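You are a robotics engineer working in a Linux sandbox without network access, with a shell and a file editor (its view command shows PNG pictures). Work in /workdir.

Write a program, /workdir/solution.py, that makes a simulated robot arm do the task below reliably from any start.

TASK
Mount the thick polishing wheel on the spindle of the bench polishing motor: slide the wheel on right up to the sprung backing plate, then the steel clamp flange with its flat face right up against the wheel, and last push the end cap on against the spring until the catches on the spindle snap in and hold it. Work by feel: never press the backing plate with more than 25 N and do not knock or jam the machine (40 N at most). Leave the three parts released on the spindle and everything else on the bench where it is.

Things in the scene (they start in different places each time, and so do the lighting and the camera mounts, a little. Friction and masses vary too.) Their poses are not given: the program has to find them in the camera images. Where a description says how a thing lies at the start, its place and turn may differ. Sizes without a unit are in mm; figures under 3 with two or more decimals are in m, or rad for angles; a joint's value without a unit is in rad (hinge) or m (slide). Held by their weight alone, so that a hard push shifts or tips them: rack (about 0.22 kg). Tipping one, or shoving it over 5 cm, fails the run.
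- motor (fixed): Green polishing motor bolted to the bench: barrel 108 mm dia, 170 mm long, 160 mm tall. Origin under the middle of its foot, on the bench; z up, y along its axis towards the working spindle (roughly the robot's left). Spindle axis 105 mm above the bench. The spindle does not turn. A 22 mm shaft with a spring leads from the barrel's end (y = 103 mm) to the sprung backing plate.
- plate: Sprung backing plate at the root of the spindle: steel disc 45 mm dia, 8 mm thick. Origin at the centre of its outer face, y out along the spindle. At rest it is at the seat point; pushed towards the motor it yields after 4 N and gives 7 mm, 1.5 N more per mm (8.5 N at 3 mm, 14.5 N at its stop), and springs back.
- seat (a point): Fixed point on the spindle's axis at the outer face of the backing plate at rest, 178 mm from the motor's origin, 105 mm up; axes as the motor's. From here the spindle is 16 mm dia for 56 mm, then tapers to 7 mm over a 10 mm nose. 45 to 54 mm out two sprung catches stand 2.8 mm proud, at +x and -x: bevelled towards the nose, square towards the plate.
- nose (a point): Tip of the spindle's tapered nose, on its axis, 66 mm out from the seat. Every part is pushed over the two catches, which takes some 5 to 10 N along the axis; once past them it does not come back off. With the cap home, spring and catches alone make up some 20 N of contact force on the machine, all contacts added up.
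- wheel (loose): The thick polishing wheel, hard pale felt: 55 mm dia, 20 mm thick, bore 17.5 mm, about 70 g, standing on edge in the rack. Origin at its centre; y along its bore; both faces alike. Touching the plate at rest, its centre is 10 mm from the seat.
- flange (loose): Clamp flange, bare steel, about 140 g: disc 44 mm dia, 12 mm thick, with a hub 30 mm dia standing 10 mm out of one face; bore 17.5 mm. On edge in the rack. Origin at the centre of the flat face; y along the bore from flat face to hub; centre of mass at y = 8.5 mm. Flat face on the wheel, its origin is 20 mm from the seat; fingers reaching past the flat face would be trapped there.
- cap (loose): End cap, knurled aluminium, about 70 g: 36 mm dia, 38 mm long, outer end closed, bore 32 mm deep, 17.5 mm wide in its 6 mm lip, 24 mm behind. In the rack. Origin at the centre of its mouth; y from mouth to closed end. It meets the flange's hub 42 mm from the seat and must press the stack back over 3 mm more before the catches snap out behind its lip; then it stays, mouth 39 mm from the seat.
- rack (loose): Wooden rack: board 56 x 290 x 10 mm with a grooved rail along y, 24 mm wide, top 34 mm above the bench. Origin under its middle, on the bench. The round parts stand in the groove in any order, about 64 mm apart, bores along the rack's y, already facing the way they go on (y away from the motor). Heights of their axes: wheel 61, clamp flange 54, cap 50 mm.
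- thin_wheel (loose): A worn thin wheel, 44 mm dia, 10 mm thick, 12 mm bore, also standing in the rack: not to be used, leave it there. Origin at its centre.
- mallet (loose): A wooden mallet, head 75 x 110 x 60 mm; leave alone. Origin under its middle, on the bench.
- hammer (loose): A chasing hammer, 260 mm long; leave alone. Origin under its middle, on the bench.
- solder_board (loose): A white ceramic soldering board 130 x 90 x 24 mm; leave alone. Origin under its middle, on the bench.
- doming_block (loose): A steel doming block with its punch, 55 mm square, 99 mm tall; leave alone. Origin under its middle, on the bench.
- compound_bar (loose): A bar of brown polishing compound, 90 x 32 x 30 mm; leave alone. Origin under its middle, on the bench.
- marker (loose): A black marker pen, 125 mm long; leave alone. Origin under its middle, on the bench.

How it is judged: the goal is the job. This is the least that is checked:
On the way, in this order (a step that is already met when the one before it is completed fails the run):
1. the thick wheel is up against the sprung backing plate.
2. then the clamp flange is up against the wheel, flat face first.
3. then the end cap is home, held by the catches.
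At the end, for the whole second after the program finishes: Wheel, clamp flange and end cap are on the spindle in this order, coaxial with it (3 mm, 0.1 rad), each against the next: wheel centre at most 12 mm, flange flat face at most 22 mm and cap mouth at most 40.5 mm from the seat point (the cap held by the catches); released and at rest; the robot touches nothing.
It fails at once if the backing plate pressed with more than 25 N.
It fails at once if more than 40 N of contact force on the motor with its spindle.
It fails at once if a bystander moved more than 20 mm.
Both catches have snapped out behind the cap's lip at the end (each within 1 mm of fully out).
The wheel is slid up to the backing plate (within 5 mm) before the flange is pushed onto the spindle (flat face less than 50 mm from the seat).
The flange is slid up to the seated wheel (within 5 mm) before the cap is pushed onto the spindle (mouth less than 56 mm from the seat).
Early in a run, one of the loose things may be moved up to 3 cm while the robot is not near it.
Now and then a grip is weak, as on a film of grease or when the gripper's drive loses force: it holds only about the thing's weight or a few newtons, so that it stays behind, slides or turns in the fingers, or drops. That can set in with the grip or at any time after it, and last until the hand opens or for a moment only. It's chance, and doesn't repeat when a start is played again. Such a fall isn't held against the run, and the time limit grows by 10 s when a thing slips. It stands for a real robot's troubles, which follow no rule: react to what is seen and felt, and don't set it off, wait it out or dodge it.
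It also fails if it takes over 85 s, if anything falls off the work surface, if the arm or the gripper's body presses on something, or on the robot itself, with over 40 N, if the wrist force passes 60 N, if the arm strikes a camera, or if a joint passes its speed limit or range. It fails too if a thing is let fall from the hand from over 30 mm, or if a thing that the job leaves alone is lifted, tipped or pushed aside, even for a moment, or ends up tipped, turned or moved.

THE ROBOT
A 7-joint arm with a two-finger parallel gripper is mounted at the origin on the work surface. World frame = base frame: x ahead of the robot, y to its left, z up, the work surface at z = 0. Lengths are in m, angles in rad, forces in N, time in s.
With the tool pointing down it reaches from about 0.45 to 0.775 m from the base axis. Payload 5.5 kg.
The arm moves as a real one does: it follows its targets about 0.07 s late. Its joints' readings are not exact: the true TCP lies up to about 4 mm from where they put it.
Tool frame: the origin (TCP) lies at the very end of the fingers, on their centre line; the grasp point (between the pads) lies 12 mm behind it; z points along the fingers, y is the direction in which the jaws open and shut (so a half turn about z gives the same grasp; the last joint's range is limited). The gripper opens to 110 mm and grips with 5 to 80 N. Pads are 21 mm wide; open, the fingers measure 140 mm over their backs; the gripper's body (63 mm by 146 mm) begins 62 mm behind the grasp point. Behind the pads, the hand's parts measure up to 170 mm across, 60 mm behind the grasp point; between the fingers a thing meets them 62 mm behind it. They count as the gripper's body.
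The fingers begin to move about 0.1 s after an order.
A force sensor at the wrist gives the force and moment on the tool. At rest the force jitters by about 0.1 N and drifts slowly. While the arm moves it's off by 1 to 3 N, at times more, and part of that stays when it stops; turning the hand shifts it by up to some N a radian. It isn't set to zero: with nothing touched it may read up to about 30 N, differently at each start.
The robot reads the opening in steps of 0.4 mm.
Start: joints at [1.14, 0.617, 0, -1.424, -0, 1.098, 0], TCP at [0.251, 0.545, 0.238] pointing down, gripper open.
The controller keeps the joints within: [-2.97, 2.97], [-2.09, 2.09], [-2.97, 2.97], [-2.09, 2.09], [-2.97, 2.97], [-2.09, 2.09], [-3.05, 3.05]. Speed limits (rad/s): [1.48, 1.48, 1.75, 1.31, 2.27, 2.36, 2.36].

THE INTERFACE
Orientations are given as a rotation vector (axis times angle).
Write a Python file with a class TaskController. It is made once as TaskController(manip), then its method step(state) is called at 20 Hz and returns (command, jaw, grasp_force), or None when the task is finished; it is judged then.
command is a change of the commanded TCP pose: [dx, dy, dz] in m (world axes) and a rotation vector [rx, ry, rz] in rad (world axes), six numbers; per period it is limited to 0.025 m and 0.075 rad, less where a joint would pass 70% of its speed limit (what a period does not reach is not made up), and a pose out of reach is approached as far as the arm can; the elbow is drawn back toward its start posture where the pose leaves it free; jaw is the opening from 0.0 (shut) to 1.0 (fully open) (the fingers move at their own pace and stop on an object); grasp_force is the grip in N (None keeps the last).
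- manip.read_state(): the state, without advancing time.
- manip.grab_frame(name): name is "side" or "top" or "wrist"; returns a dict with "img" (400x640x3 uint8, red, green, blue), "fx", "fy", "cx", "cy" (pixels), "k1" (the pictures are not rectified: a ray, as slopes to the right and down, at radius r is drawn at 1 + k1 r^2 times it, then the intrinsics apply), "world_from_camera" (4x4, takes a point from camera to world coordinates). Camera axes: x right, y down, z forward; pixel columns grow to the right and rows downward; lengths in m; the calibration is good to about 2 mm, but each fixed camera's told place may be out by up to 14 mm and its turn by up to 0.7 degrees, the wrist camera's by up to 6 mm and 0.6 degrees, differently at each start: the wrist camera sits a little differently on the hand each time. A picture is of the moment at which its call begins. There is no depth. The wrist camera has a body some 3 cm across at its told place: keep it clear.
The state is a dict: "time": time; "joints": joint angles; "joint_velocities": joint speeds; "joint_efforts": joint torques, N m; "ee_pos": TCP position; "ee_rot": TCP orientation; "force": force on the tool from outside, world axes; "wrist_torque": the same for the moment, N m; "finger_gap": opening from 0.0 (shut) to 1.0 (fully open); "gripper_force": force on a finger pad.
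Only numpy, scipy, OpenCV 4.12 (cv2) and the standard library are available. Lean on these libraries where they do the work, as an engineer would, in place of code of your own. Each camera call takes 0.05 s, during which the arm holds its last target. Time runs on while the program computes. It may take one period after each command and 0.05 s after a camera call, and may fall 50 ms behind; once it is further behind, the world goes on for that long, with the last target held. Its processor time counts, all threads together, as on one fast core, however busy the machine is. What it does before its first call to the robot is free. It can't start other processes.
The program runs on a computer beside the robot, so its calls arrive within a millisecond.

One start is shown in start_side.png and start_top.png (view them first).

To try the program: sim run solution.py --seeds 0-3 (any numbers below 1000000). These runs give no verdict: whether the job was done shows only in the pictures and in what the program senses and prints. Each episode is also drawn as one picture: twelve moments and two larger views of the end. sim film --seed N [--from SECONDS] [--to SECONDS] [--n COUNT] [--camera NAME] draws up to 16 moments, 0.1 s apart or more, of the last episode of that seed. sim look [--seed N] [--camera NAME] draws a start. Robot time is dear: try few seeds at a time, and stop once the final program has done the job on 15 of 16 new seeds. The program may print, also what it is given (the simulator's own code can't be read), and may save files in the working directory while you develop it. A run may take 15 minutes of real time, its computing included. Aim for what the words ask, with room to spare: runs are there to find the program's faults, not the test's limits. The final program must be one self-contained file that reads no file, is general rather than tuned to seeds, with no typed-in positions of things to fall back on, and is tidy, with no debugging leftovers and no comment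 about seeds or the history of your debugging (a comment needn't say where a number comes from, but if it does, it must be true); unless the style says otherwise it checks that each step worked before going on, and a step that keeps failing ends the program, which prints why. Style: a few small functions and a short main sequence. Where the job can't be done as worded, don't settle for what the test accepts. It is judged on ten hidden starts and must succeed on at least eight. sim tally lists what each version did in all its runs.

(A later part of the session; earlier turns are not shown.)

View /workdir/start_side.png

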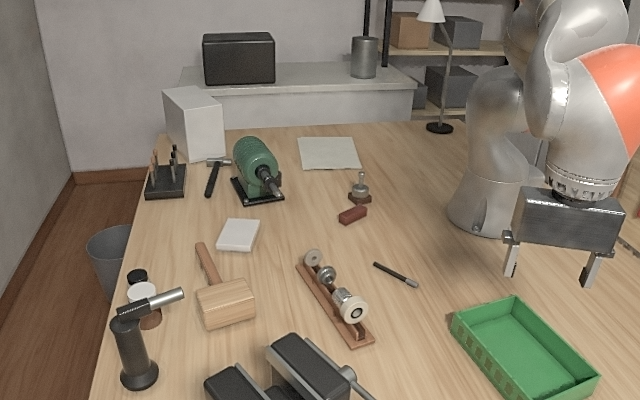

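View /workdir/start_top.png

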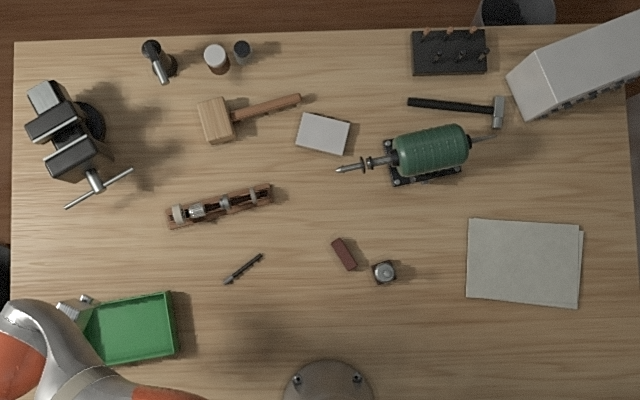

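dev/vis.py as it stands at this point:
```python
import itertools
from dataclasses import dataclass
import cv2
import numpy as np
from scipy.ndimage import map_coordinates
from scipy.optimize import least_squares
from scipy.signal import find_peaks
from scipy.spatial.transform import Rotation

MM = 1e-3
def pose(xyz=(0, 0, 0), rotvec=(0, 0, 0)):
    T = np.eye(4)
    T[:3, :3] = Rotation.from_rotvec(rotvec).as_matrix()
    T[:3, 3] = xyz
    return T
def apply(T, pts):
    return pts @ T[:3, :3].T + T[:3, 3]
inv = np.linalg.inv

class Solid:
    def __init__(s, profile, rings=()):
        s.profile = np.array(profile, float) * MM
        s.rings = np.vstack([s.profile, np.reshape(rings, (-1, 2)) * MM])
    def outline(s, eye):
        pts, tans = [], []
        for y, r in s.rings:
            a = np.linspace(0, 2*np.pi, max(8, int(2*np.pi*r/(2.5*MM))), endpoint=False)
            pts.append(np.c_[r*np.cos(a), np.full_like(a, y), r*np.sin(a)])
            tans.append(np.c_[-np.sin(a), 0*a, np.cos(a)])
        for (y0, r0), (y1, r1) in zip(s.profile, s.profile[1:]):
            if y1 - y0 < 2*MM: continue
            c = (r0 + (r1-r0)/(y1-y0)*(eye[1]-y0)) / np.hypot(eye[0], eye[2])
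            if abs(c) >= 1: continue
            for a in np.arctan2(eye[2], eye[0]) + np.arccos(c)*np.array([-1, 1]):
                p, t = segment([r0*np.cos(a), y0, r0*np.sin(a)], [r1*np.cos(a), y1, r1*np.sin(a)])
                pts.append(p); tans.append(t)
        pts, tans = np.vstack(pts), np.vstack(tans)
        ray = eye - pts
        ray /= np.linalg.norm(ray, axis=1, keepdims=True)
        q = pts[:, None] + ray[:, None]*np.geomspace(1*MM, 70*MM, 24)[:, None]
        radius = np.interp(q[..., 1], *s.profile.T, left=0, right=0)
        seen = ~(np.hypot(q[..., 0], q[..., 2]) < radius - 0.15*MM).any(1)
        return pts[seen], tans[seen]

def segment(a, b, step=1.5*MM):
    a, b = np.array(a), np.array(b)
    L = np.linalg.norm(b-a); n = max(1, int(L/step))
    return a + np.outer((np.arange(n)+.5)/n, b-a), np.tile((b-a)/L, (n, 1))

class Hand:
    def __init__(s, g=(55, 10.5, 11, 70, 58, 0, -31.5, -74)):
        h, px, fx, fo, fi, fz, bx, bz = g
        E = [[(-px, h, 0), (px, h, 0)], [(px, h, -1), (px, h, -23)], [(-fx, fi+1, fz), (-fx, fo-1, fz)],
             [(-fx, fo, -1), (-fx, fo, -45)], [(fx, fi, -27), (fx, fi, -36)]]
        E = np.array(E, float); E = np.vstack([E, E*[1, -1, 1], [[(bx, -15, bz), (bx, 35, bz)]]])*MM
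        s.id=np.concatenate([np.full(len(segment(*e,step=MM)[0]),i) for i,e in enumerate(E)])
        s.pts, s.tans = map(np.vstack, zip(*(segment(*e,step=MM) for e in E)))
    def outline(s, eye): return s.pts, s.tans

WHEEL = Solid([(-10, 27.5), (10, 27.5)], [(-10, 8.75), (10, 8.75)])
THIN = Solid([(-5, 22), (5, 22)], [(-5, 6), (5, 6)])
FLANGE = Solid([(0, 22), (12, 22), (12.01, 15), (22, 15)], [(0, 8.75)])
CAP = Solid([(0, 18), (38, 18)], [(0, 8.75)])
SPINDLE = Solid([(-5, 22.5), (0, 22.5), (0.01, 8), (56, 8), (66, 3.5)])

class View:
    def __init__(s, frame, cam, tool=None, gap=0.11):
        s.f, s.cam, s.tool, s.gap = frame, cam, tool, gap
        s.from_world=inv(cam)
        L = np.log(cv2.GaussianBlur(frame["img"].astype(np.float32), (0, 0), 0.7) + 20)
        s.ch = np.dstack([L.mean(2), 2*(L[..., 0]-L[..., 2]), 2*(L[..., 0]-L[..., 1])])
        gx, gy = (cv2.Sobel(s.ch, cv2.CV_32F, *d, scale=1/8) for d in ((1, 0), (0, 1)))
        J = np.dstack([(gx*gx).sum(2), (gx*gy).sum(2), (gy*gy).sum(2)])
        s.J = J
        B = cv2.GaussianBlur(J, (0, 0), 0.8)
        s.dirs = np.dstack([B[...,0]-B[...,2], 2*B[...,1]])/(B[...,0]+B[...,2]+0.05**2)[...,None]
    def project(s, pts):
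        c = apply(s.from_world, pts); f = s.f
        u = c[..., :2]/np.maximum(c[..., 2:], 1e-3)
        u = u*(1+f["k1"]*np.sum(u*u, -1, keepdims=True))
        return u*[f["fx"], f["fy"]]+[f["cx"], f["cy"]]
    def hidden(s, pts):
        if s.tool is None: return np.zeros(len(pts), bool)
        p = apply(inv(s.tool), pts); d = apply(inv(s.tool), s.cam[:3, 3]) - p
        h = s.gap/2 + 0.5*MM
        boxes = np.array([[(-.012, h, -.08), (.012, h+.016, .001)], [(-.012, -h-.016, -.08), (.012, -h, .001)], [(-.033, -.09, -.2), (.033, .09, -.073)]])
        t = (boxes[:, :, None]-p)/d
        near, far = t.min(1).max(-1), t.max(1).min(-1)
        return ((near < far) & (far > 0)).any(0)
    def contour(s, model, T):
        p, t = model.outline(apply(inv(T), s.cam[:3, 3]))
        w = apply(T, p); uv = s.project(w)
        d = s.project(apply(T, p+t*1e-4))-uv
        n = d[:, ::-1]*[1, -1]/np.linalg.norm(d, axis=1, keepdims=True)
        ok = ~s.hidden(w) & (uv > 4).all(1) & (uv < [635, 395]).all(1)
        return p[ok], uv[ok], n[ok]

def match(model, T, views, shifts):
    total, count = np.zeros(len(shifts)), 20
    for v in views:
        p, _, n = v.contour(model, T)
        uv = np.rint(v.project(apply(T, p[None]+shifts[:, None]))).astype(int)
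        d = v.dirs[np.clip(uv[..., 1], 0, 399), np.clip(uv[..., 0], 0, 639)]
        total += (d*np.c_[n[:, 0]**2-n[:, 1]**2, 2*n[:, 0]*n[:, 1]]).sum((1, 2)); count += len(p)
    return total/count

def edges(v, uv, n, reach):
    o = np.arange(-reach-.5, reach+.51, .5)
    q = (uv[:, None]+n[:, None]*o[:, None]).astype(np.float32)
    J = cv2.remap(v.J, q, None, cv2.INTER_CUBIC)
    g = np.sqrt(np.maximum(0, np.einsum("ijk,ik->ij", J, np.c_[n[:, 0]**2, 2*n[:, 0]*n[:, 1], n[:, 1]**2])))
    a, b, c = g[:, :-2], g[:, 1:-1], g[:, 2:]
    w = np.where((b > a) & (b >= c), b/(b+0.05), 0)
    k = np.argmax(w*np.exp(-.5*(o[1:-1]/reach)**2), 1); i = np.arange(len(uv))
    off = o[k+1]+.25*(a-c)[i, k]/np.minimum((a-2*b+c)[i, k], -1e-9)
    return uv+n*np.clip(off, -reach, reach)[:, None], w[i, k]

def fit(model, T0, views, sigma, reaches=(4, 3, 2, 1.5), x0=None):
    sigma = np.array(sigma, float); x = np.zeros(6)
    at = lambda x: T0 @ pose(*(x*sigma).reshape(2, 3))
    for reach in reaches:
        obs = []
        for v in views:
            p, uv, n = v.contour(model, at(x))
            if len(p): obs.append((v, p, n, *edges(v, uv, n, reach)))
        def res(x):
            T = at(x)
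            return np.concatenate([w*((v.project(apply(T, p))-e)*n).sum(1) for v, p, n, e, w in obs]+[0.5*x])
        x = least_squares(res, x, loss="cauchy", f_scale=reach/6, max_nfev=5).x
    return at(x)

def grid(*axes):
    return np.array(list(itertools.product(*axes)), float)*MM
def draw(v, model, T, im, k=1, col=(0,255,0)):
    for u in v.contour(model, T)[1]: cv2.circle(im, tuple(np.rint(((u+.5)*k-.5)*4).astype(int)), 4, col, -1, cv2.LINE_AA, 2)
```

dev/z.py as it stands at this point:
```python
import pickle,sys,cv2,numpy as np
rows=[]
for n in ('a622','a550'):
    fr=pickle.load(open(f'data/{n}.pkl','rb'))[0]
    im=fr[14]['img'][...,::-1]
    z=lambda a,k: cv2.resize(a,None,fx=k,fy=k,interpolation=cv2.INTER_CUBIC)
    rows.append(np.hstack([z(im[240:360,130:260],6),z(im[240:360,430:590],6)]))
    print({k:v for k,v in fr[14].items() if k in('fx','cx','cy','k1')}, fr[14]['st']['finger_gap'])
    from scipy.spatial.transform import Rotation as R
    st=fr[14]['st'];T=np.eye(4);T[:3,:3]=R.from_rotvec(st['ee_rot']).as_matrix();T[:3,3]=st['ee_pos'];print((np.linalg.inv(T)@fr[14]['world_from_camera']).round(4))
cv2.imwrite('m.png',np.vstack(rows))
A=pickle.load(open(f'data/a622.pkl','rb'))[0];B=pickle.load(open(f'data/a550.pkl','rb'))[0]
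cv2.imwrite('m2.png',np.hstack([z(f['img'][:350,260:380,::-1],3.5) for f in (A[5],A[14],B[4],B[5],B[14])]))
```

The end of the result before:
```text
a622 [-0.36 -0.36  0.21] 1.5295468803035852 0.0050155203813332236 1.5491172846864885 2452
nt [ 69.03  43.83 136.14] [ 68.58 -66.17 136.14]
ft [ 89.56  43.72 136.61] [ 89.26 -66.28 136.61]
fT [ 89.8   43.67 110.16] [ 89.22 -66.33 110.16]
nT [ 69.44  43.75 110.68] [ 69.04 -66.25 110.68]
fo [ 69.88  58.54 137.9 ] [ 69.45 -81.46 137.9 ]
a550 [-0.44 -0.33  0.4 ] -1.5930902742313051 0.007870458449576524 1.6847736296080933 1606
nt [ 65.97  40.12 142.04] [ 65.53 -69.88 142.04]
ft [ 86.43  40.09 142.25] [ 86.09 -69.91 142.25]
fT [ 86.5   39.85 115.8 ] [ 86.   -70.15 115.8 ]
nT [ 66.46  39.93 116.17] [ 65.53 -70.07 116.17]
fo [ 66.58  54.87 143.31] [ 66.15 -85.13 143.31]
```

```bash
cd /workdir; python3 - <<'E'
s=open('dev/vis.py').read()
a=s.index('class Hand');b=s.index('WHEEL =')
s=s[:a]+'''class Hand:
    def __init__(s, g=(10.25, 26, 10.2, 69.2)):
        px, pl, fx, fo = g; h=55
        E = [[(-px+1, h, 0), (px-1, h, 0)], [(px, h, -1), (px, h, 1-pl)], [(-fx, 59, 0), (-fx, 68, 0)],
             [(-fx, fo, -1), (-fx, fo, -45)], [(px, h+.4, -pl), (px, h+2.6, -pl)]]
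        E = np.array(E, float); E = np.vstack([E, E*[1, -1, 1]])*MM
        N=[18,20,9,30,3]*2
        s.id=np.repeat(np.arange(10),N)
        s.pts=np.vstack([np.linspace(*e,n) for e,n in zip(E,N)]); s.tans=np.vstack([np.tile((e[1]-e[0])/np.linalg.norm(e[1]-e[0]),(n,1)) for e,n in zip(E,N)])
    def outline(s, eye): return s.pts, s.tans

'''+s[b:]
s=s.replace("[(-.033, -.09, -.2), (.033, .09, -.073)]","[(-.021, -.09, -.2), (.033, .09, -.071)]")
open('dev/vis.py','w').write(s)
E
cat > dev/t4.py <<'E'
import sys;sys.path.insert(0,'dev')
from vis import *
import pickle,time
np.set_printoptions(precision=2,suppress=True,linewidth=160)
tool=lambda f:pose(f['st']['ee_pos'],f['st']['ee_rot'])
D=[]
for n in ('a622','a550'):
    fr,log,m,r=pickle.load(open(f'data/{n}.pkl','rb'))
    told=inv(tool(fr[2]))@fr[2]['world_from_camera'];H=Hand()
    V=[View(f,told) for f in fr[2:]]
    G=grid(*[np.arange(-7.5,8,1.5)]*3); sc=match(H,np.eye(4),V[:3],G)
    T=fit(H,pose(G[sc.argmax()]),V,[.005]*3+[.006]*3)
    E=[]
    for v in V:
        p,uv,nn=v.contour(H,T);E.append(edges(v,uv,nn,2)[0])
    D.append((V[0],T,np.median(E,0),nn,told))
def res(x):
    H=Hand(x[:4]);o=[]
    for k,(v,T,e,nn,_) in enumerate(D):
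        o.append(((v.project(apply(T@pose(*(x[4+6*k:10+6*k]*1e-3).reshape(2,3)),H.pts))-e)*nn).sum(1))
    return np.concatenate(o)
x=least_squares(res,np.r_[10.25,26,10.2,69.2,np.zeros(12)],loss='cauchy',f_scale=.3).x
print(x[:4]);r=res(x).reshape(2,-1)
for k,(v,T,e,nn,told) in enumerate(D):
    T=T@pose(*(x[4+6*k:10+6*k]*1e-3).reshape(2,3));mount=inv(T)@told
    print((mount[:3,3]-told[:3,3])*1e3,np.degrees(Rotation.from_matrix(inv(T)[:3,:3]).as_rotvec()),np.array([r[k][H.id==i].mean() for i in range(10)]),r[k].std())
E
python3 dev/t4.py
```

```text
[-9.25 26.03 29.89 69.16]
[-19.88  -4.     1.37] [ 0.19 -0.19  0.15] [ 0.01  0.19 -0.02 -0.08  0.24  0.03  0.12  0.16 -0.1   0.18] 0.16871000569535008
[-16.26  -0.5   -4.44] [ 0.06 -0.31  0.33] [-0.02  0.09 -0.05 -0.03 -0.02  0.02  0.02  0.19 -0.04 -0.02] 0.11957978978496767
```

```bash
cd /workdir; sed -i 's/g=(10.25, 26, 10.2, 69.2)/g=(10.4, 26, 10.25, 69.2)/' dev/vis.py; cat > dev/t5.py <<'E'
import sys;sys.path.insert(0,'dev')
from vis import *
import pickle,time
np.set_printoptions(precision=2,suppress=True,linewidth=160)
tool=lambda f:pose(f['st']['ee_pos'],f['st']['ee_rot'])
def pp(T): return np.r_[T[:3,3]*1e3,np.degrees(Rotation.from_matrix(T[:3,:3]).as_rotvec())]
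ims=[]
def crop(v,items):
    im=cv2.resize(v.f['img'][...,::-1],None,fx=3,fy=3,interpolation=cv2.INTER_CUBIC)
    for m,T in items: draw(v,m,T,im,3)
    ims.append(im[:1050,780:1180])
for n in ('a622','a550'):
    fr,log,m,r=pickle.load(open(f'data/{n}.pkl','rb'))
    told=inv(tool(fr[2]))@fr[2]['world_from_camera'];H=Hand()
    V=[View(fr[i],told) for i in (2,10,11,14)]
    G=grid(*[np.arange(-7.5,8,1.5)]*3); sc=match(H,np.eye(4),V,G)
    T=fit(H,pose(G[sc.argmax()]),V,[.005]*3+[.006]*3); mount=inv(T)@told
    V=[View(f,tool(f)@mount,tool(f)) for f in fr]
    S0=pose([*m[1],.105],[0,0,m[2]])@pose([0,.178,0])
    t=time.time()
    G=grid(np.arange(-36,37,1.5),np.arange(-30,31,1.5),[0]);best=(-1,)
    for dy in(-.07,0,.07):
        T=S0@pose(rotvec=[0,0,dy]);sc=match(SPINDLE,T,[V[10]],G)
        if sc.max()>best[0]:best=(sc.max(),T@pose(G[sc.argmax()]))
    print('spindle',best[0],pp(S0),pp(best[1]),time.time()-t)
    S1=fit(SPINDLE,best[1],[V[10]],[.01,.01,.001,.002,1e-6,.05])
    for idx in([10],[11,12],[10,14],[11,12,14],[14],[13],[15],[9,10,11,12,13,14,15]):
        t=time.time();S=fit(SPINDLE,S1,[V[i] for i in idx],[.005,.005,.003,.004,1e-6,.03]);print(idx,pp(S),'nose',apply(S,np.array([0,.06,0]))*1e3,match(SPINDLE,S,[V[i] for i in idx],np.zeros((1,3))),round(time.time()-t,2))
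    crop(V[14],[(SPINDLE,S)])
    R0=pose([*r[1],0],[0,0,r[2]])
    for vi in ([3],[8],[3,8]):
      t=time.time();it=[]
      for name,M,h in(('wheel',WHEEL,.061),('thin',THIN,.054),('flange',FLANGE,.054),('cap',CAP,.05)):
        G=grid(np.arange(-30,31,2),np.arange(-15,15,1.5),[0]);c=[];Ts=[]
        for y in np.arange(-.135,.136,.03):
            T=R0@pose([0,y,h]);sc=match(M,T,[V[i] for i in vi],G).reshape(31,-1);c+=list(sc.max(0));Ts+=[T@pose(g) for g in G.reshape(31,-1,3)[sc.argmax(0),np.arange(20)]]
        c=np.array(c);pk=find_peaks(c,distance=15)[0];pk=pk[np.argsort(-c[pk])][:4]
        print(vi,name,[(round(-150+1.5*k),round(float(c[k]),2)) for k in pk]);it.append((M,Ts[pk[0]]))
      print(time.time()-t)
    for M,T in it:
        for idx in ([3,8],[4],[5],[6],[7],[4,5,6,7]):
            F=fit(M,T,[V[i] for i in idx],[.005,.005,.003,.01,1e-6,.02]);print('  ',idx,pp(inv(R0)@F),match(M,F,[V[i] for i in idx],np.zeros((1,3))))
        print()
    crop(V[5],[(M,fit(M,T,V[4:8],[.005,.005,.003,.01,1e-6,.02])) for M,T in it])
cv2.imwrite('m.png',np.hstack(ims))
E
python3 dev/t5.py
```

View /workdir/m.png

```text
spindle 0.48604186385403675 [578.82 -43.32 105.     0.     0.    14.04] [587.56 -59.69 105.     0.     0.    14.04] 0.1604011058807373
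[10] [586.66 -58.91 101.7    0.08   0.01  14.45] nose [571.69  -0.81 101.78] [0.59] 0.03
[11, 12] [585.98 -58.99 102.49   0.04   0.    14.58] nose [570.88  -0.92 102.53] [0.58] 0.05
[10, 14] [586.92 -59.21 103.46  -0.27  -0.03  14.52] nose [571.87  -1.13 103.18] [0.64] 0.05
[11, 12, 14] [587.07 -58.74 105.67  -0.32  -0.04  14.66] nose [571.88  -0.7  105.33] [0.64] 0.06
[14] [586.9  -59.31 103.25  -0.04  -0.    14.4 ] nose [571.97  -1.2  103.21] [0.65] 0.03
[13] [586.7  -58.78 102.77  -0.    -0.    14.48] nose [571.7   -0.68 102.77] [0.53] 0.03
[15] [586.43 -57.17 100.5    0.42   0.05  14.79] nose [571.11   0.84 100.94] [0.64] 0.03
[9, 10, 11, 12, 13, 14, 15] [587.04 -58.74 105.47  -0.39  -0.05  14.67] nose [571.85  -0.7  105.05] [0.65] 0.07
[3] wheel [(-40, 0.57), (30, 0.17), (100, 0.15), (-117, 0.15)]
[3] thin [(-36, 0.37), (27, 0.35), (-111, 0.29), (-58, 0.19)]
[3] flange [(21, 0.38), (-30, 0.26), (-52, 0.24), (96, 0.23)]
[3] cap [(-93, 0.45), (-30, 0.43), (82, 0.42), (-69, 0.35)]
0.3022429943084717
[8] wheel [(-40, 0.53), (2, 0.25), (52, 0.23), (-99, 0.16)]
[8] thin [(27, 0.42), (-110, 0.41), (-42, 0.3), (88, 0.24)]
[8] flange [(22, 0.48), (-45, 0.28), (58, 0.27), (-116, 0.25)]
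[8] cap [(84, 0.38), (-105, 0.35), (45, 0.33), (-18, 0.28)]
0.27675366401672363
[3, 8] wheel [(-40, 0.58), (30, 0.18), (146, 0.13), (99, 0.13)]
[3, 8] thin [(27, 0.42), (-111, 0.38), (-38, 0.27), (86, 0.16)]
[3, 8] flange [(21, 0.46), (94, 0.23), (-44, 0.22), (-117, 0.13)]
[3, 8] cap [(84, 0.43), (-96, 0.35), (-30, 0.33), (45, 0.32)]
0.5732944011688232
   [3, 8] [ 10.92 -40.17  61.36   0.64   0.    -0.71] [0.6]
   [4] [ 11.02 -41.63  57.42   0.06  -0.    -0.58] [0.47]
   [5] [ 11.6  -40.52  63.27  -0.32   0.    -0.7 ] [0.61]
   [6] [ 11.5  -40.53  62.21   0.92  -0.    -1.05] [0.55]
   [7] [ 11.39 -39.52  60.62   0.83   0.    -1.34] [0.6]
   [4, 5, 6, 7] [ 11.48 -40.36  61.45   0.18   0.    -0.78] [0.62]

   [3, 8] [11.87 26.63 54.36 -0.18 -0.   -1.04] [0.4]
   [4] [12.98 27.01 54.93  0.37 -0.   -0.4 ] [0.5]
   [5] [12.68 27.2  53.01 -0.98  0.   -0.79] [0.37]
   [6] [12.28 26.76 54.58 -0.06 -0.   -0.44] [0.45]
   [7] [12. 27. 54.  0.  0.  0.] [0.]
   [4, 5, 6, 7] [12.6  27.05 54.25  0.18  0.   -0.8 ] [0.5]

   [3, 8] [11.86 21.24 54.53 -0.71  0.   -1.05] [0.46]
   [4] [12.79 21.97 51.47  0.54  0.   -0.32] [0.5]
   [5] [12.62 22.17 52.77 -1.37 -0.   -0.86] [0.47]
   [6] [12.43 22.99 52.91 -0.16  0.   -0.69] [0.53]
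   [7] [12.14 20.27 53.81  0.   -0.   -0.  ] [0.19]
   [4, 5, 6, 7] [12.53 21.95 54.12  0.09 -0.   -0.62] [0.57]

   [3, 8] [12.65 83.76 50.19  0.89  0.   -3.63] [0.41]
   [4] [14.24 81.76 57.37  1.68 -0.   -1.6 ] [0.38]
   [5] [14.23 79.64 57.3   3.53  0.   -0.44] [0.52]
   [6] [14.   84.77 50.   -0.02 -0.   -0.01] [0.14]
   [7] [14. 84. 50.  0.  0.  0.] [0.]
   [4, 5, 6, 7] [13.98 83.89 50.54  1.47 -0.   -1.99] [0.5]

spindle 0.5266537744549464 [599.19 -92.93 105.     0.     0.   -16.04] [609.46 -95.12 105.     0.     0.   -12.03] 0.13712239265441895
[10] [608.31 -94.73 100.04   0.81  -0.09 -13.34] nose [622.15 -36.36 100.89] [0.57] 0.02
[11, 12] [608.39 -94.85 104.51   0.71  -0.08 -13.17] nose [622.06 -36.43 105.26] [0.57] 0.03
[10, 14] [608.45 -95.24 102.59   0.14  -0.02 -13.32] nose [622.28 -36.85 102.73] [0.6] 0.03
[11, 12, 14] [608.53 -95.05 104.85   0.3   -0.04 -13.21] nose [622.24 -36.63 105.17] [0.6] 0.04
[14] [608.46 -95.31 102.42   0.25  -0.03 -13.37] nose [622.33 -36.93 102.68] [0.58] 0.02
[13] [608.6  -95.22 104.5   -2.14   0.25 -13.17] nose [622.27 -36.84 102.25] [0.58] 0.02
[15] [608.7  -92.93  99.57   0.73  -0.09 -13.29] nose [622.49 -34.54 100.34] [0.56] 0.02
[9, 10, 11, 12, 13, 14, 15] [608.57 -95.03 104.32   0.41  -0.05 -13.19] nose [622.26 -36.61 104.75] [0.6] 0.07
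[3] wheel [(106, 0.55), (-93, 0.34), (-32, 0.24), (2, 0.12)]
[3] thin [(-88, 0.52), (105, 0.29), (-15, 0.26), (128, 0.17)]
[3] flange [(-21, 0.48), (-105, 0.3), (100, 0.28), (42, 0.16)]
[3] cap [(-21, 0.41), (42, 0.4), (2, 0.38), (-123, 0.36)]
0.3490023612976074
[8] wheel [(-78, 0.19), (32, 0.17), (-21, 0.17), (75, 0.14)]
[8] thin [(-88, 0.43), (-15, 0.4), (42, 0.24), (-140, 0.19)]
[8] flange [(-21, 0.48), (38, 0.3), (88, 0.3), (-93, 0.26)]
[8] cap [(42, 0.46), (0, 0.43), (-81, 0.37), (-138, 0.34)]
0.29920196533203125
[3, 8] wheel [(106, 0.55), (-134, 0.13), (-94, 0.12), (-10, 0.12)]
[3, 8] thin [(-88, 0.51), (-15, 0.38), (105, 0.29), (-140, 0.19)]
[3, 8] flange [(-21, 0.51), (100, 0.28), (42, 0.2), (-105, 0.2)]
[3, 8] cap [(42, 0.46), (2, 0.41), (-21, 0.37), (-142, 0.3)]
0.639671802520752
   [3, 8] [ -0.62 109.63  54.8   -0.51   0.     0.78] [0.59]
   [4] [  0.16 108.73  57.19  -0.7   -0.     0.67] [0.58]
   [5] [ -0.14 110.02  57.35   0.2   -0.     0.72] [0.61]
   [6] [ -0.  106.5  61.    0.    0.    0. ] [0.]
   [7] [ -0.  106.5  61.    0.    0.    0. ] [0.]
   [4, 5, 6, 7] [  0.22 108.19  59.1   -0.19   0.     0.84] [0.62]

   [3, 8] [  3.03 -88.4   55.29  -0.3   -0.     0.42] [0.54]
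   [4] [  2.  -88.5  54.    0.    0.    0. ] [0.]
   [5] [  3.35 -88.65  52.84   0.12  -0.     0.9 ] [0.54]
   [6] [  3.33 -87.88  53.21  -0.59  -0.     0.91] [0.5]
   [7] [  3.3  -87.13  53.11  -0.05   0.     0.5 ] [0.55]
   [4, 5, 6, 7] [  3.42 -88.07  55.15  -0.23   0.     0.73] [0.58]

   [3, 8] [  1.49 -21.14  53.84  -0.68  -0.     0.4 ] [0.48]
   [4] [  2.29 -21.83  53.6   -1.79  -0.     0.29] [0.38]
   [5] [  2.21 -21.13  52.61  -2.39   0.     0.63] [0.47]
   [6] [  1.94 -20.17  52.09  -1.72   0.     0.47] [0.54]
   [7] [  1.5  -18.18  50.17  -0.26   0.    -0.04] [0.47]
   [4, 5, 6, 7] [  2.34 -21.52  54.93  -1.84   0.     0.25] [0.5]

   [3, 8] [ 0.77 42.73 49.98  1.47 -0.    0.67] [0.48]
   [4] [ 1.76 42.27 56.59  0.27 -0.    1.27] [0.45]
   [5] [ 1.69 39.8  57.59  1.51  0.    1.31] [0.43]
   [6] [ 1.08 45.66 46.4   0.09  0.   -0.42] [0.52]
   [7] [-0. 42. 50.  0.  0.  0.] [0.]
   [4, 5, 6, 7] [ 1.21 42.83 50.45  0.72  0.    0.85] [0.52]
```

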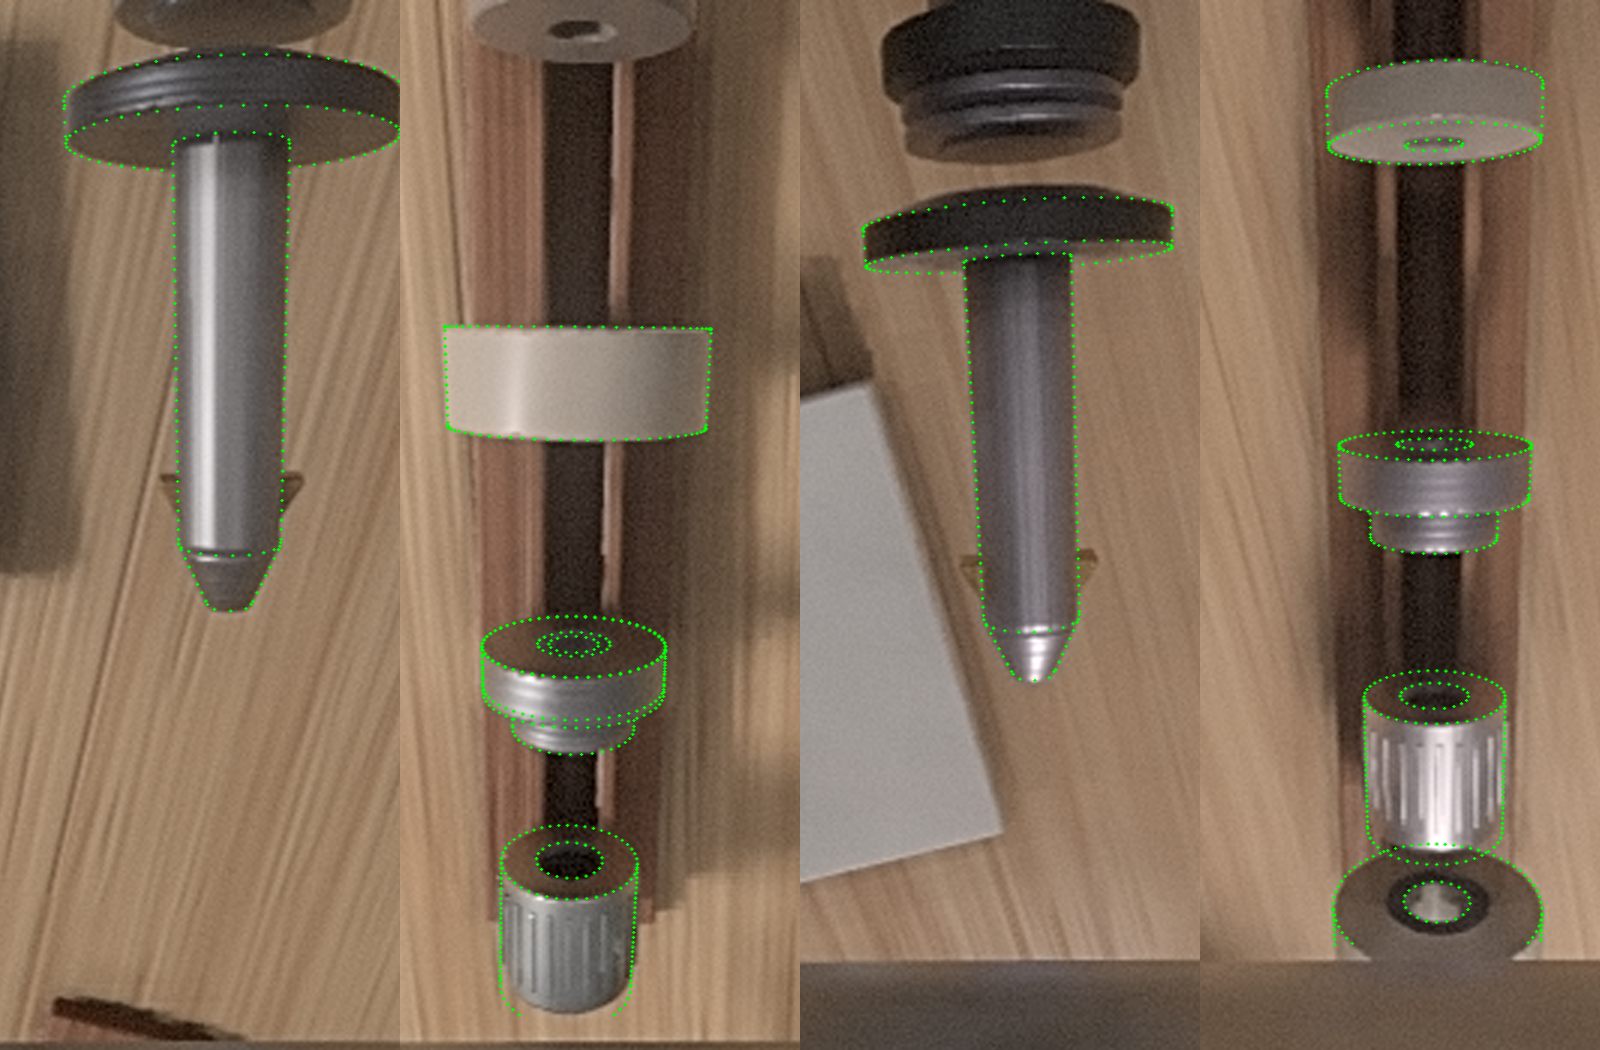

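```bash
cd /workdir; cat > solution.py <<'E'
"""Mounts the polishing wheel, clamp flange and end cap on the motor's spindle."""
import itertools
from dataclasses import dataclass

import cv2
import numpy as np
from numpy.linalg import inv, norm
from scipy.optimize import least_squares
from scipy.signal import find_peaks
from scipy.spatial.transform import Rotation

MM = 1e-3
DT = 0.05
FULL_OPENING = 110 * MM
GRIP_FORCE = 60.0
PAD_CENTRE = 13 * MM
SPINDLE_HEIGHT = 105 * MM
SEAT_FROM_MOTOR = 178 * MM
NOSE = 66 * MM
FIXED = 1e-7


class Failure(Exception):
    """A step that cannot be completed."""


# ---------------------------------------------------------------- geometry

def pose(xyz=(0, 0, 0), rotvec=(0, 0, 0)):
    T = np.eye(4)
    T[:3, :3] = Rotation.from_rotvec(rotvec).as_matrix()
    T[:3, 3] = xyz
    return T


def apply(T, points):
    return points @ T[:3, :3].T + T[:3, 3]


def rotvec_of(T):
    return Rotation.from_matrix(T[:3, :3]).as_rotvec()


def grid_mm(*axes):
    return np.stack(np.meshgrid(*axes, indexing="ij"), -1).reshape(-1, 3) * MM


def segment(a, b, step=1.5 * MM):
    a, b = np.array(a), np.array(b)
    n = max(1, int(norm(b - a) / step))
    return a + np.outer((np.arange(n) + 0.5) / n, b - a), np.tile((b - a) / norm(b - a), (n, 1))


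HAND_DOWN = np.array([[0, 1, 0, 0], [1, 0, 0, 0], [0, 0, -1, 0], [0, 0, 0, 1.0]])


class Solid:
    def __init__(self, profile, rings=()):
        self.profile = np.array(profile, float) * MM
        self.rings = np.vstack([self.profile, np.reshape(rings, (-1, 2)) * MM])
        self.radius = self.profile[:, 1].max()
        self.front, self.back = self.profile[[0, -1], 0]

    def outline(self, eye):
        curves = []
        for y, r in self.rings:
            a = np.linspace(0, 2 * np.pi, int(2 * np.pi * r / (2.5 * MM)), endpoint=False)
            curves.append((np.c_[r * np.cos(a), 0 * a + y, r * np.sin(a)],
                           np.c_[-np.sin(a), 0 * a, np.cos(a)]))
        for (y0, r0), (y1, r1) in zip(self.profile, self.profile[1:]):
            cosine = (r0 + (r1 - r0) / (y1 - y0) * (eye[1] - y0)) / np.hypot(eye[0], eye[2])
            if y1 - y0 > 3 * MM and abs(cosine) < 1:
                for a in np.arctan2(eye[2], eye[0]) + np.arccos(cosine) * np.array([-1, 1]):
                    curves.append(segment([r0 * np.cos(a), y0, r0 * np.sin(a)],
                                          [r1 * np.cos(a), y1, r1 * np.sin(a)]))
        points, tangents = map(np.vstack, zip(*curves))
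        rays = (eye - points) / norm(eye - points, axis=1, keepdims=True)
        q = points[:, None] + rays[:, None] * np.geomspace(MM, 70 * MM, 24)[:, None]
        radius = np.interp(q[..., 1], *self.profile.T, left=0, right=0)
        seen = ~(np.hypot(q[..., 0], q[..., 2]) < radius - 0.15 * MM).any(1)
        return points[seen], tangents[seen]

    def skin(self):
        y, a = np.meshgrid(np.linspace(self.front + 2 * MM, self.back - 2 * MM, 8), [-0.4, 0, 0.4])
        r = np.interp(y, *self.profile.T)
        return np.c_[(r * np.sin(a)).ravel(), y.ravel(), (r * np.cos(a)).ravel()]


class OpenFingers:
    EDGES = np.array([[(-9.4, 55, 0), (9.4, 55, 0)], [(10.4, 55, -1), (10.4, 55, -25)],
                      [(-10.25, 59, 0), (-10.25, 68, 0)], [(-10.25, 69.2, -1), (-10.25, 69.2, -45)],
                      [(10.4, 55, -26), (10.4, 58, -26)]]) * MM

    def outline(self, eye):
        edges = np.vstack([self.EDGES, self.EDGES * [1, -1, 1]])
        return map(np.vstack, zip(*(segment(a, b, MM) for a, b in edges)))


@dataclass(frozen=True)
class Part:
    name: str
    solid: Solid
    rack_height: float
    grip_at: float = 0.0
    home: float = 0.0


SPINDLE = Solid([(-5, 22.5), (0, 22.5), (0.01, 8), (56, 8), (66, 3.5)])
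WHEEL = Part("wheel", Solid([(-10, 27.5), (10, 27.5)], [(-10, 8.75), (-10, 13.5)]), 61 * MM, 1 * MM, 10 * MM)
FLANGE = Part("flange", Solid([(0, 22), (12, 22), (12.01, 15), (22, 15)], [(0, 8.75)]), 54 * MM, 13 * MM, 20 * MM)
CAP = Part("cap", Solid([(0, 18), (35.5, 18), (38, 15.5)], [(0, 8.75)]), 50 * MM, 19 * MM, 39 * MM)
THIN_WHEEL = Part("thin wheel", Solid([(-5, 22), (5, 22)], [(-5, 6)]), 54 * MM)


# ---------------------------------------------------------------- vision

def project(frame, camera, points):
    c = (points - camera[:3, 3]) @ camera[:3, :3]
    s = c[..., :2] / np.maximum(c[..., 2:], MM)
    s = s * (1 + frame["k1"] * (s[..., :1] ** 2 + s[..., 1:] ** 2))
    return s * [frame["fx"], frame["fy"]] + [frame["cx"], frame["cy"]]


def sample(image, uv):
    uv = np.rint(uv).astype(int)
    return image[np.clip(uv[..., 1], 0, image.shape[0] - 1), np.clip(uv[..., 0], 0, image.shape[1] - 1)]


class View:
    def __init__(self, frame, mount, hand, gap=None):
        self.frame, self.hand, self.gap = frame, hand, gap
        self.camera = hand @ mount
        r, g, b = cv2.split(cv2.GaussianBlur(frame["img"].astype(np.float32), (0, 0), 0.7))
        grey = (r + g + b) / 3
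        scale = cv2.blur(grey, (21, 21)) + 20
        warmth = (r - b) / (grey + 20)
        channels = cv2.merge([grey / scale, 2 * warmth, 2 * (r - g) / (grey + 20)])
        gx, gy = (cv2.Sobel(channels, cv2.CV_32F, *d, scale=1 / 8) for d in ((1, 0), (0, 1)))
        add = np.ones((1, 3), np.float32)
        self.tensor = cv2.merge([cv2.transform(p * q, add) for p, q in ((gx, gx), (gx, gy), (gy, gy))])
        xx, xy, yy = cv2.split(cv2.GaussianBlur(self.tensor, (0, 0), 0.8))
        self.edges = cv2.merge([(xx - yy) / (xx + yy + 0.0025), 2 * xy / (xx + yy + 0.0025)])
        wood, light = np.median(warmth[::8, ::8]), np.median(grey[::8, ::8])
        self.pale = np.clip((wood - warmth - 0.05) / 0.1, 0, 1) * np.clip((grey / light - 0.35) / 0.15, 0, 1)

    def project(self, points):
        return project(self.frame, self.camera, points)

    def hidden(self, points):
        if self.gap is None:
            return np.zeros(len(points), bool)
        h = self.gap / 2 / MM + 0.5
        boxes = MM * np.array([[(-12, h, -80), (12, h + 16, 1)], [(-12, -h - 16, -80), (12, -h, 1)],
                               [(-21, -90, -200), (33, 90, -71)]])
        p = apply(inv(self.hand), points)
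        t = (boxes[:, :, None] - p) / (apply(inv(self.hand), self.camera[:3, 3]) - p)
        enter, leave = t.min(1).max(-1), t.max(1).min(-1)
        return ((enter < leave) & (leave > 0)).any(0)

    def contour(self, model, T):
        points, tangents = model.outline(apply(inv(T), self.camera[:3, 3]))
        uv = self.project(apply(T, points))
        along = self.project(apply(T, points + 0.1 * MM * tangents)) - uv
        normals = along[:, ::-1] * [1, -1] / (norm(along, axis=1, keepdims=True) + 1e-12)
        size = np.array(self.pale.shape[::-1])
        ok = ~self.hidden(apply(T, points)) & (uv > 4).all(1) & (uv < size - 5).all(1)
        return points[ok], uv[ok], normals[ok]

    def nearest_edges(self, uv, normals, reach):
        steps = np.arange(-reach - 0.5, reach + 0.51, 0.5)
        line = (uv[:, None] + normals[:, None] * steps[:, None]).astype(np.float32)
        nx, ny = normals.T
        energy = np.einsum("ijk,ki->ij", cv2.remap(self.tensor, line, None, cv2.INTER_CUBIC),
                           [nx * nx, 2 * nx * ny, ny * ny])
        g = np.sqrt(np.maximum(energy, 0))
        a, b, c = g[:, :-2], g[:, 1:-1], g[:, 2:]
        weight = np.where((b > a) & (b >= c), b / (b + 0.05), 0)
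        best = np.arange(len(uv)), np.argmax(weight * np.exp(-0.5 * (steps[1:-1] / reach) ** 2), 1)
        offset = steps[best[1] + 1] + 0.25 * (a - c)[best] / np.minimum((a - 2 * b + c)[best], -1e-9)
        return uv + normals * np.clip(offset, -reach, reach)[:, None], weight[best]


def edge_score(model, T, views, shifts=np.zeros((1, 3))):
    total, count = np.zeros(len(shifts)), 20
    for view in views:
        points, _, normals = view.contour(model, T)
        found = sample(view.edges, view.project(apply(T, points + shifts[:, None])))
        nx, ny = normals.T
        total += np.einsum("ijk,kj->i", found, [nx * nx - ny * ny, 2 * nx * ny])
        count += len(points)
    return total / count


def part_score(solid, T, views, shifts=np.zeros((1, 3))):
    skin = apply(T, solid.skin() + shifts[:, None])
    pale = np.mean([sample(view.pale, view.project(skin)).mean(1) for view in views], 0)
    return edge_score(solid, T, views, shifts) * pale


def search(score, model, guesses, views, shifts):
    scores = np.array([score(model, T, views, shifts) for T in guesses])
    i, j = np.unravel_index(scores.argmax(), scores.shape)
    return guesses[i] @ pose(shifts[j])


def refine(model, guess, views, sigma):
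    def at(x):
        return guess @ pose(*(x * sigma).reshape(2, 3))

    def residuals(x, pairs):
        T = at(x)
        return np.concatenate([weight * ((view.project(apply(T, points)) - edge) * normals).sum(1)
                               for view, points, normals, edge, weight in pairs] + [0.5 * x])

    x = np.zeros(6)
    for reach in (4, 3, 2, 1.5):
        pairs = []
        for view in views:
            points, uv, normals = view.contour(model, at(x))
            if len(points):
                pairs.append((view, points, normals, *view.nearest_edges(uv, normals, reach)))
        x = least_squares(residuals, x, args=(pairs,), loss="cauchy", f_scale=reach / 6, max_nfev=4).x
    return at(x)


CELL = 4 * MM
PLAN = np.stack(np.meshgrid(np.arange(0.25, 0.93, CELL), np.arange(-0.6, 0.6, CELL), indexing="ij"), -1)


def plan_view(frame, height):
    points = np.dstack([PLAN, np.full(PLAN.shape[:2], height)])
    uv = project(frame, frame["world_from_camera"], points).astype(np.float32)
    return cv2.split(cv2.remap(frame["img"], uv, None, cv2.INTER_LINEAR).astype(np.float32) + 4)


def find_rectangle(feature, width, length):
    x, y = np.mgrid[-45:46, -45:46] * CELL
    found = []
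    for yaw in np.arange(-0.6, 0.61, 0.04):
        outside = np.maximum(abs(x * np.cos(yaw) + y * np.sin(yaw)) - width / 2,
                             abs(y * np.cos(yaw) - x * np.sin(yaw)) - length / 2)
        inner = np.clip(0.5 - outside / CELL, 0, 1)
        border = np.clip(0.5 - (outside - 20 * MM) / CELL, 0, 1) - inner
        response = cv2.filter2D(feature.astype(np.float32), -1, inner / inner.sum() - border / border.sum())
        _, score, _, (column, row) = cv2.minMaxLoc(response)
        found.append((score, yaw, row, column))
    _, yaw, row, column = max(found)
    return pose([*PLAN[row, column], 0], [0, 0, yaw])


def rough_motor(frame):
    r, g, b = plan_view(frame, SPINDLE_HEIGHT)
    return find_rectangle((g > 1.08 * r) & (g < 1.43 * b), 108 * MM, 170 * MM)


def rough_rack(frame):
    r, g, b = plan_view(frame, 35 * MM)
    red, light, run = np.log(r / g), np.log(r + g + b), np.ones((1, 13), np.uint8)
    ripple = cv2.morphologyEx(light, cv2.MORPH_CLOSE, run) - cv2.morphologyEx(light, cv2.MORPH_OPEN, run)
    feature = 0.6 * np.clip((red - np.median(red)) / 0.1, 0, 1) + np.clip(ripple / 0.8, 0, 1)
    return find_rectangle(feature, 56 * MM, 290 * MM)


def fit_mount(frames, told):
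    views = [View(frame, told, np.eye(4)) for frame in frames]
    fingers = OpenFingers()
    guess = search(edge_score, fingers, [np.eye(4)], views, grid_mm(*[np.arange(-7.5, 8, 1.5)] * 3))
    T = refine(fingers, guess, views, [5 * MM] * 3 + [0.005] * 3)
    print("fingers", edge_score(fingers, T, views))
    return inv(T) @ told


def candidates(part, rack, views):
    across, along = np.arange(-36, 37, 2.0), np.arange(-20, 20, 2.0)
    shifts = grid_mm(across, along, [0]).reshape(len(across), len(along), 3)
    scores, places = [], []
    for y in np.arange(-140, 141, 40) * MM:
        T = rack @ pose([0, y, part.rack_height])
        score = part_score(part.solid, T, views, shifts.reshape(-1, 3)).reshape(shifts.shape[:2])
        scores.extend(score.max(0))
        places.extend(apply(T, shifts[score.argmax(0), np.arange(len(along))]))
    peaks = sorted(find_peaks(scores, distance=10)[0], key=lambda k: -scores[k])[:4]
    return [(scores[k], pose(places[k], rotvec_of(rack))) for k in peaks]


def identify(parts, rack, views):
    def merit(choice):
        crowded = any(norm(a[1][:2, 3] - b[1][:2, 3]) < 30 * MM for a, b in itertools.combinations(choice, 2))
        return sum(score for score, _ in choice) - crowded

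    C = [candidates(part, rack, views) for part in parts]
    for p, c in zip(parts, C): print(p.name, [(round(float(s), 2), int((inv(rack) @ T)[1, 3] * 1e3)) for s, T in c])
    best = max(itertools.product(*C), key=merit)
    return {part: T for part, (_, T) in zip(parts, best)}


# ---------------------------------------------------------------- motion

class Robot:
    def __init__(self, manip):
        self.manip = manip
        self.state = manip.read_state()
        self.target = self.hand()
        self.opening = FULL_OPENING
        self.mount = None

    def hand(self):
        return pose(self.state["ee_pos"], self.state["ee_rot"])

    def gap(self):
        return self.state["finger_gap"] * FULL_OPENING

    def command(self, T):
        change = np.r_[T[:3, 3] - self.target[:3, 3], rotvec_of(T @ inv(self.target))]
        self.target = T
        return change, self.opening / FULL_OPENING, GRIP_FORCE

    def wait(self, seconds):
        for _ in range(round(seconds / DT)):
            yield self.command(self.target)

    def glide(self, goal, speed=0.3):
        start = self.target
        shift, turn = goal[:3, 3] - start[:3, 3], rotvec_of(goal @ inv(start))
        if turn[2] > 2.6:
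            turn *= 1 - 2 * np.pi / norm(turn)
        seconds = max(1.5 * norm(shift) / speed, 1.5 * norm(turn) / 1.3, np.sqrt(6 * norm(shift) / 1.5), DT)
        steps = int(np.ceil(seconds / DT))
        for u in np.arange(1, steps + 1) / steps:
            u = u * u * (3 - 2 * u)
            T = pose(rotvec=u * turn) @ start
            T[:3, 3] = start[:3, 3] + u * shift
            yield self.command(T)

    def move(self, goal, speed=0.3):
        for _ in range(3):
            yield from self.glide(goal, speed)
            yield from self.wait(0.25)
            error = inv(goal) @ self.hand()
            if norm(error[:3, 3]) < 0.5 * MM and norm(rotvec_of(error)) < 0.005:
                return
            print("resync", error[:3, 3], rotvec_of(error))
            yield from self.wait(0.2)
            self.target = self.hand()
        raise Failure("the arm cannot reach a pose it needs")

    def jaws(self, opening):
        self.opening = opening
        yield from self.wait(0.2)
        for _ in range(40):
            before = self.gap()
            yield from self.wait(0.1)
            if abs(self.gap() - before) < 0.5 * MM:
                return

    def force(self, samples=4):
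        readings = []
        for _ in range(samples):
            yield self.command(self.target)
            readings.append(self.state["force"])
        return np.mean(readings, 0)

    def photo(self):
        self.state = self.manip.read_state()
        return self.manip.grab_frame("wrist"), self.hand()

    def view(self):
        frame, hand = self.photo()
        return View(frame, self.mount, hand, self.gap())


def above(T, x, y, z):
    return T @ pose([x, y, z]) @ HAND_DOWN


def raised(T, height):
    T = T.copy()
    T[2, 3] = height
    return T


def pp(T):
    return np.r_[T[:3, 3] * 1e3, np.degrees(rotvec_of(T))].round(1)


# ---------------------------------------------------------------- the job

def find_spindle(robot):
    rough = rough_motor(robot.manip.grab_frame("top")) @ pose([0, SEAT_FROM_MOTOR, SPINDLE_HEIGHT])
    photos = [robot.photo()]
    told = inv(photos[0][1]) @ photos[0][0]["world_from_camera"]
    yield from robot.glide(raised(above(rough, 0.045, 0.07, 0), 0.2))
    for x in (0.045, -0.045):
        yield from robot.move(above(rough, x, 0.07, 0.045))
        photos.append(robot.photo())
    robot.mount = fit_mount([frame for frame, _ in photos], told)
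    views = [View(frame, robot.mount, hand, FULL_OPENING) for frame, hand in photos[1:]]
    guesses = [rough @ pose([0, 0, z], [0, 0, yaw]) for yaw in (-0.07, 0, 0.07) for z in (-2 * MM, 2 * MM)]
    seat = search(edge_score, SPINDLE, guesses, views, grid_mm(np.arange(-36, 37, 2), np.arange(-32, 33, 2), [0]))
    sigma = [5 * MM, 5 * MM, 3 * MM, 0.003, FIXED, 0.04]
    seat = refine(SPINDLE, seat, views, sigma)
    yield from robot.move(above(seat, 0, 0.09, -0.005))
    views.append(robot.view())
    seat = refine(SPINDLE, seat, views, sigma)
    print("seat", pp(seat), edge_score(SPINDLE, seat, views), pp(inv(told) @ robot.mount))
    return seat


def survey_rack(robot, parts, level):
    yield from robot.glide(raised(robot.target, 0.16))
    rack = raised(rough_rack(robot.manip.grab_frame("top")), level)
    views = []
    for x, y in ((0.03, 0), (-0.03, 0.08)):
        yield from robot.move(above(rack, x, y, 0.19))
        views.append(robot.view())
    places = identify(parts, rack, views)
    places = {part: refine(part.solid, T, views, [5 * MM, 5 * MM, 2 * MM, FIXED, FIXED, 0.02]) for part, T in places.items()}
    xy = np.array([T[:2, 3] for T in places.values()])
    yaw = -np.arctan(np.polyfit(xy[:, 1], xy[:, 0], 1)[0])
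    for p, T in places.items(): print(p.name, pp(T), part_score(p.solid, T, views))
    print("yaw", np.degrees(yaw))
    return {part: pose(T[:3, 3], [0, 0, yaw]) for part, T in places.items()}


def in_hand(robot, part, expected):
    view = robot.view()
    T = view.hand @ expected
    T = search(edge_score, part.solid, [T], [view], grid_mm([0], np.arange(-4, 4.1, 1), [0]))
    T = refine(part.solid, T, [view], [MM, 3 * MM, 1 * MM, 0.03, FIXED, 0.005])
    print("  in hand", round(robot.state["time"], 2), pp(inv(view.hand @ expected) @ T), edge_score(part.solid, T, [view]).round(2), robot.gap())
    return inv(view.hand) @ T


def pick(robot, part, place):
    robot.opening = 2 * part.solid.radius + 26 * MM
    yield from robot.move(raised(above(place, 0, part.grip_at + 0.02, 0), 0.11))
    view = robot.view()
    seen = search(part_score, part.solid, [place], [view], grid_mm(np.arange(-8, 8.1, 1), np.arange(-8, 8.1, 1), [0]))
    seen = refine(part.solid, seen, [view], [3 * MM, 3 * MM, FIXED, FIXED, FIXED, 0.005])
    print(part.name, "hover", pp(inv(place) @ seen), part_score(part.solid, seen, [view]))
    grasp = above(seen, 0, part.grip_at, -PAD_CENTRE)
    yield from robot.glide(raised(grasp, 0.095))
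    yield from robot.move(grasp, 0.15)
    yield from robot.jaws(0)
    held = inv(grasp) @ seen
    in_hand(robot, part, held)
    yield from robot.move(raised(grasp, 0.107), 0.15)
    in_hand(robot, part, held)
    return held


def mount(robot, part, held, seat):
    y = NOSE - part.solid.front + 6 * MM
    def hand_at(x, y, z):
        return seat @ pose([x, y, z]) @ inv(held)
    yield from robot.glide(hand_at(0, y + 0.02, 0.012), 0.25)
    yield from robot.move(hand_at(0, y, 0))
    in_hand(robot, part, held)
    zero = yield from robot.force()
    offset = np.zeros(3)
    for k in range(400):
        f = seat[:3, :3].T @ (robot.state["force"] - zero)
        offset += 0.03 * MM * np.sign(f) * np.maximum(abs(f) - 1, 0)
        speed = 0.012 if y > part.home + 5 * MM else 0.005
        if f[1] > 14: speed = 0.002
        y -= speed * DT
        if f[1] > 19 or y < part.home - (1.7 if part is CAP else 2) * MM:
            break
        yield robot.command(hand_at(offset[0], y, offset[2]))
        print("   ins %.2f" % robot.state["time"], pp(inv(seat) @ robot.hand() @ held)[:3], (np.array([offset[0], y, offset[2]]) * 1e3).round(1), f.round(1), round(robot.state["gripper_force"]))
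        if k % 20 == 19: in_hand(robot, part, held)
    yield from robot.wait(0.3)
    in_hand(robot, part, held)
    for y in np.linspace(y, part.home + 0.3 * MM, 10):
        yield robot.command(hand_at(offset[0], y, offset[2]))
        print("   back", pp(inv(seat) @ robot.hand() @ held)[:3], (seat[:3, :3].T @ (robot.state["force"] - zero)).round(1))
    yield from robot.jaws(2 * part.solid.radius + 26 * MM)
    yield from robot.move(raised(robot.target, 0.15))
    robot.view()


def job(robot):
    seat = yield from find_spindle(robot)
    places = yield from survey_rack(robot, [WHEEL, FLANGE, CAP, THIN_WHEEL], seat[2, 3] - SPINDLE_HEIGHT)
    for part in (WHEEL, FLANGE, CAP):
        held = yield from pick(robot, part, places[part])
        yield from mount(robot, part, held, seat)


class TaskController:
    def __init__(self, manip):
        self.robot = Robot(manip)
        self.steps = job(self.robot)

    def step(self, state):
        self.robot.state = state
        try:
            return next(self.steps, None)
        except Failure as reason:
            print(f"Stopped: {reason}")
            return None
E
cat > dev/logger.py <<'E'

import pickle as _pk, time as _tm, traceback as _tb
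np.set_printoptions(suppress=True, linewidth=200, precision=3)
_TC = TaskController
class _M:
    def __init__(s, m): s.m, s.frames = m, []
    def read_state(s): return s.m.read_state()
    def grab_frame(s, n):
        st = s.m.read_state(); f = s.m.grab_frame(n); s.frames.append(dict(f, st=st, name=n)); return f
class TaskController(_TC):
    def __init__(s, m):
        s.m = _M(m); s.log = []; s.done=False; super().__init__(s.m)
    def step(s, st):
        try: r = super().step(st)
        except Exception: print(_tb.format_exc()); r = None
        s.log.append((st, s.robot.target))
        if r is None or (st['time'] > 83 and not s.done):
            s.done=True
            n = 'data/r%d.pkl' % (int(s.m.frames[0]['img'].sum()) % 100000)
            _pk.dump(dict(frames=s.m.frames, log=s.log, mount=s.robot.mount), open(n, 'wb')); print('saved', n)
        return r
E
cat > run.sh <<'E'
#!/bin/bash
cd /workdir; cat solution.py dev/logger.py $2 > dev/logged.py; sim run dev/logged.py --seeds $1
E
chmod +x run.sh; ./run.sh 1 > o.txt; cat o.txt
```

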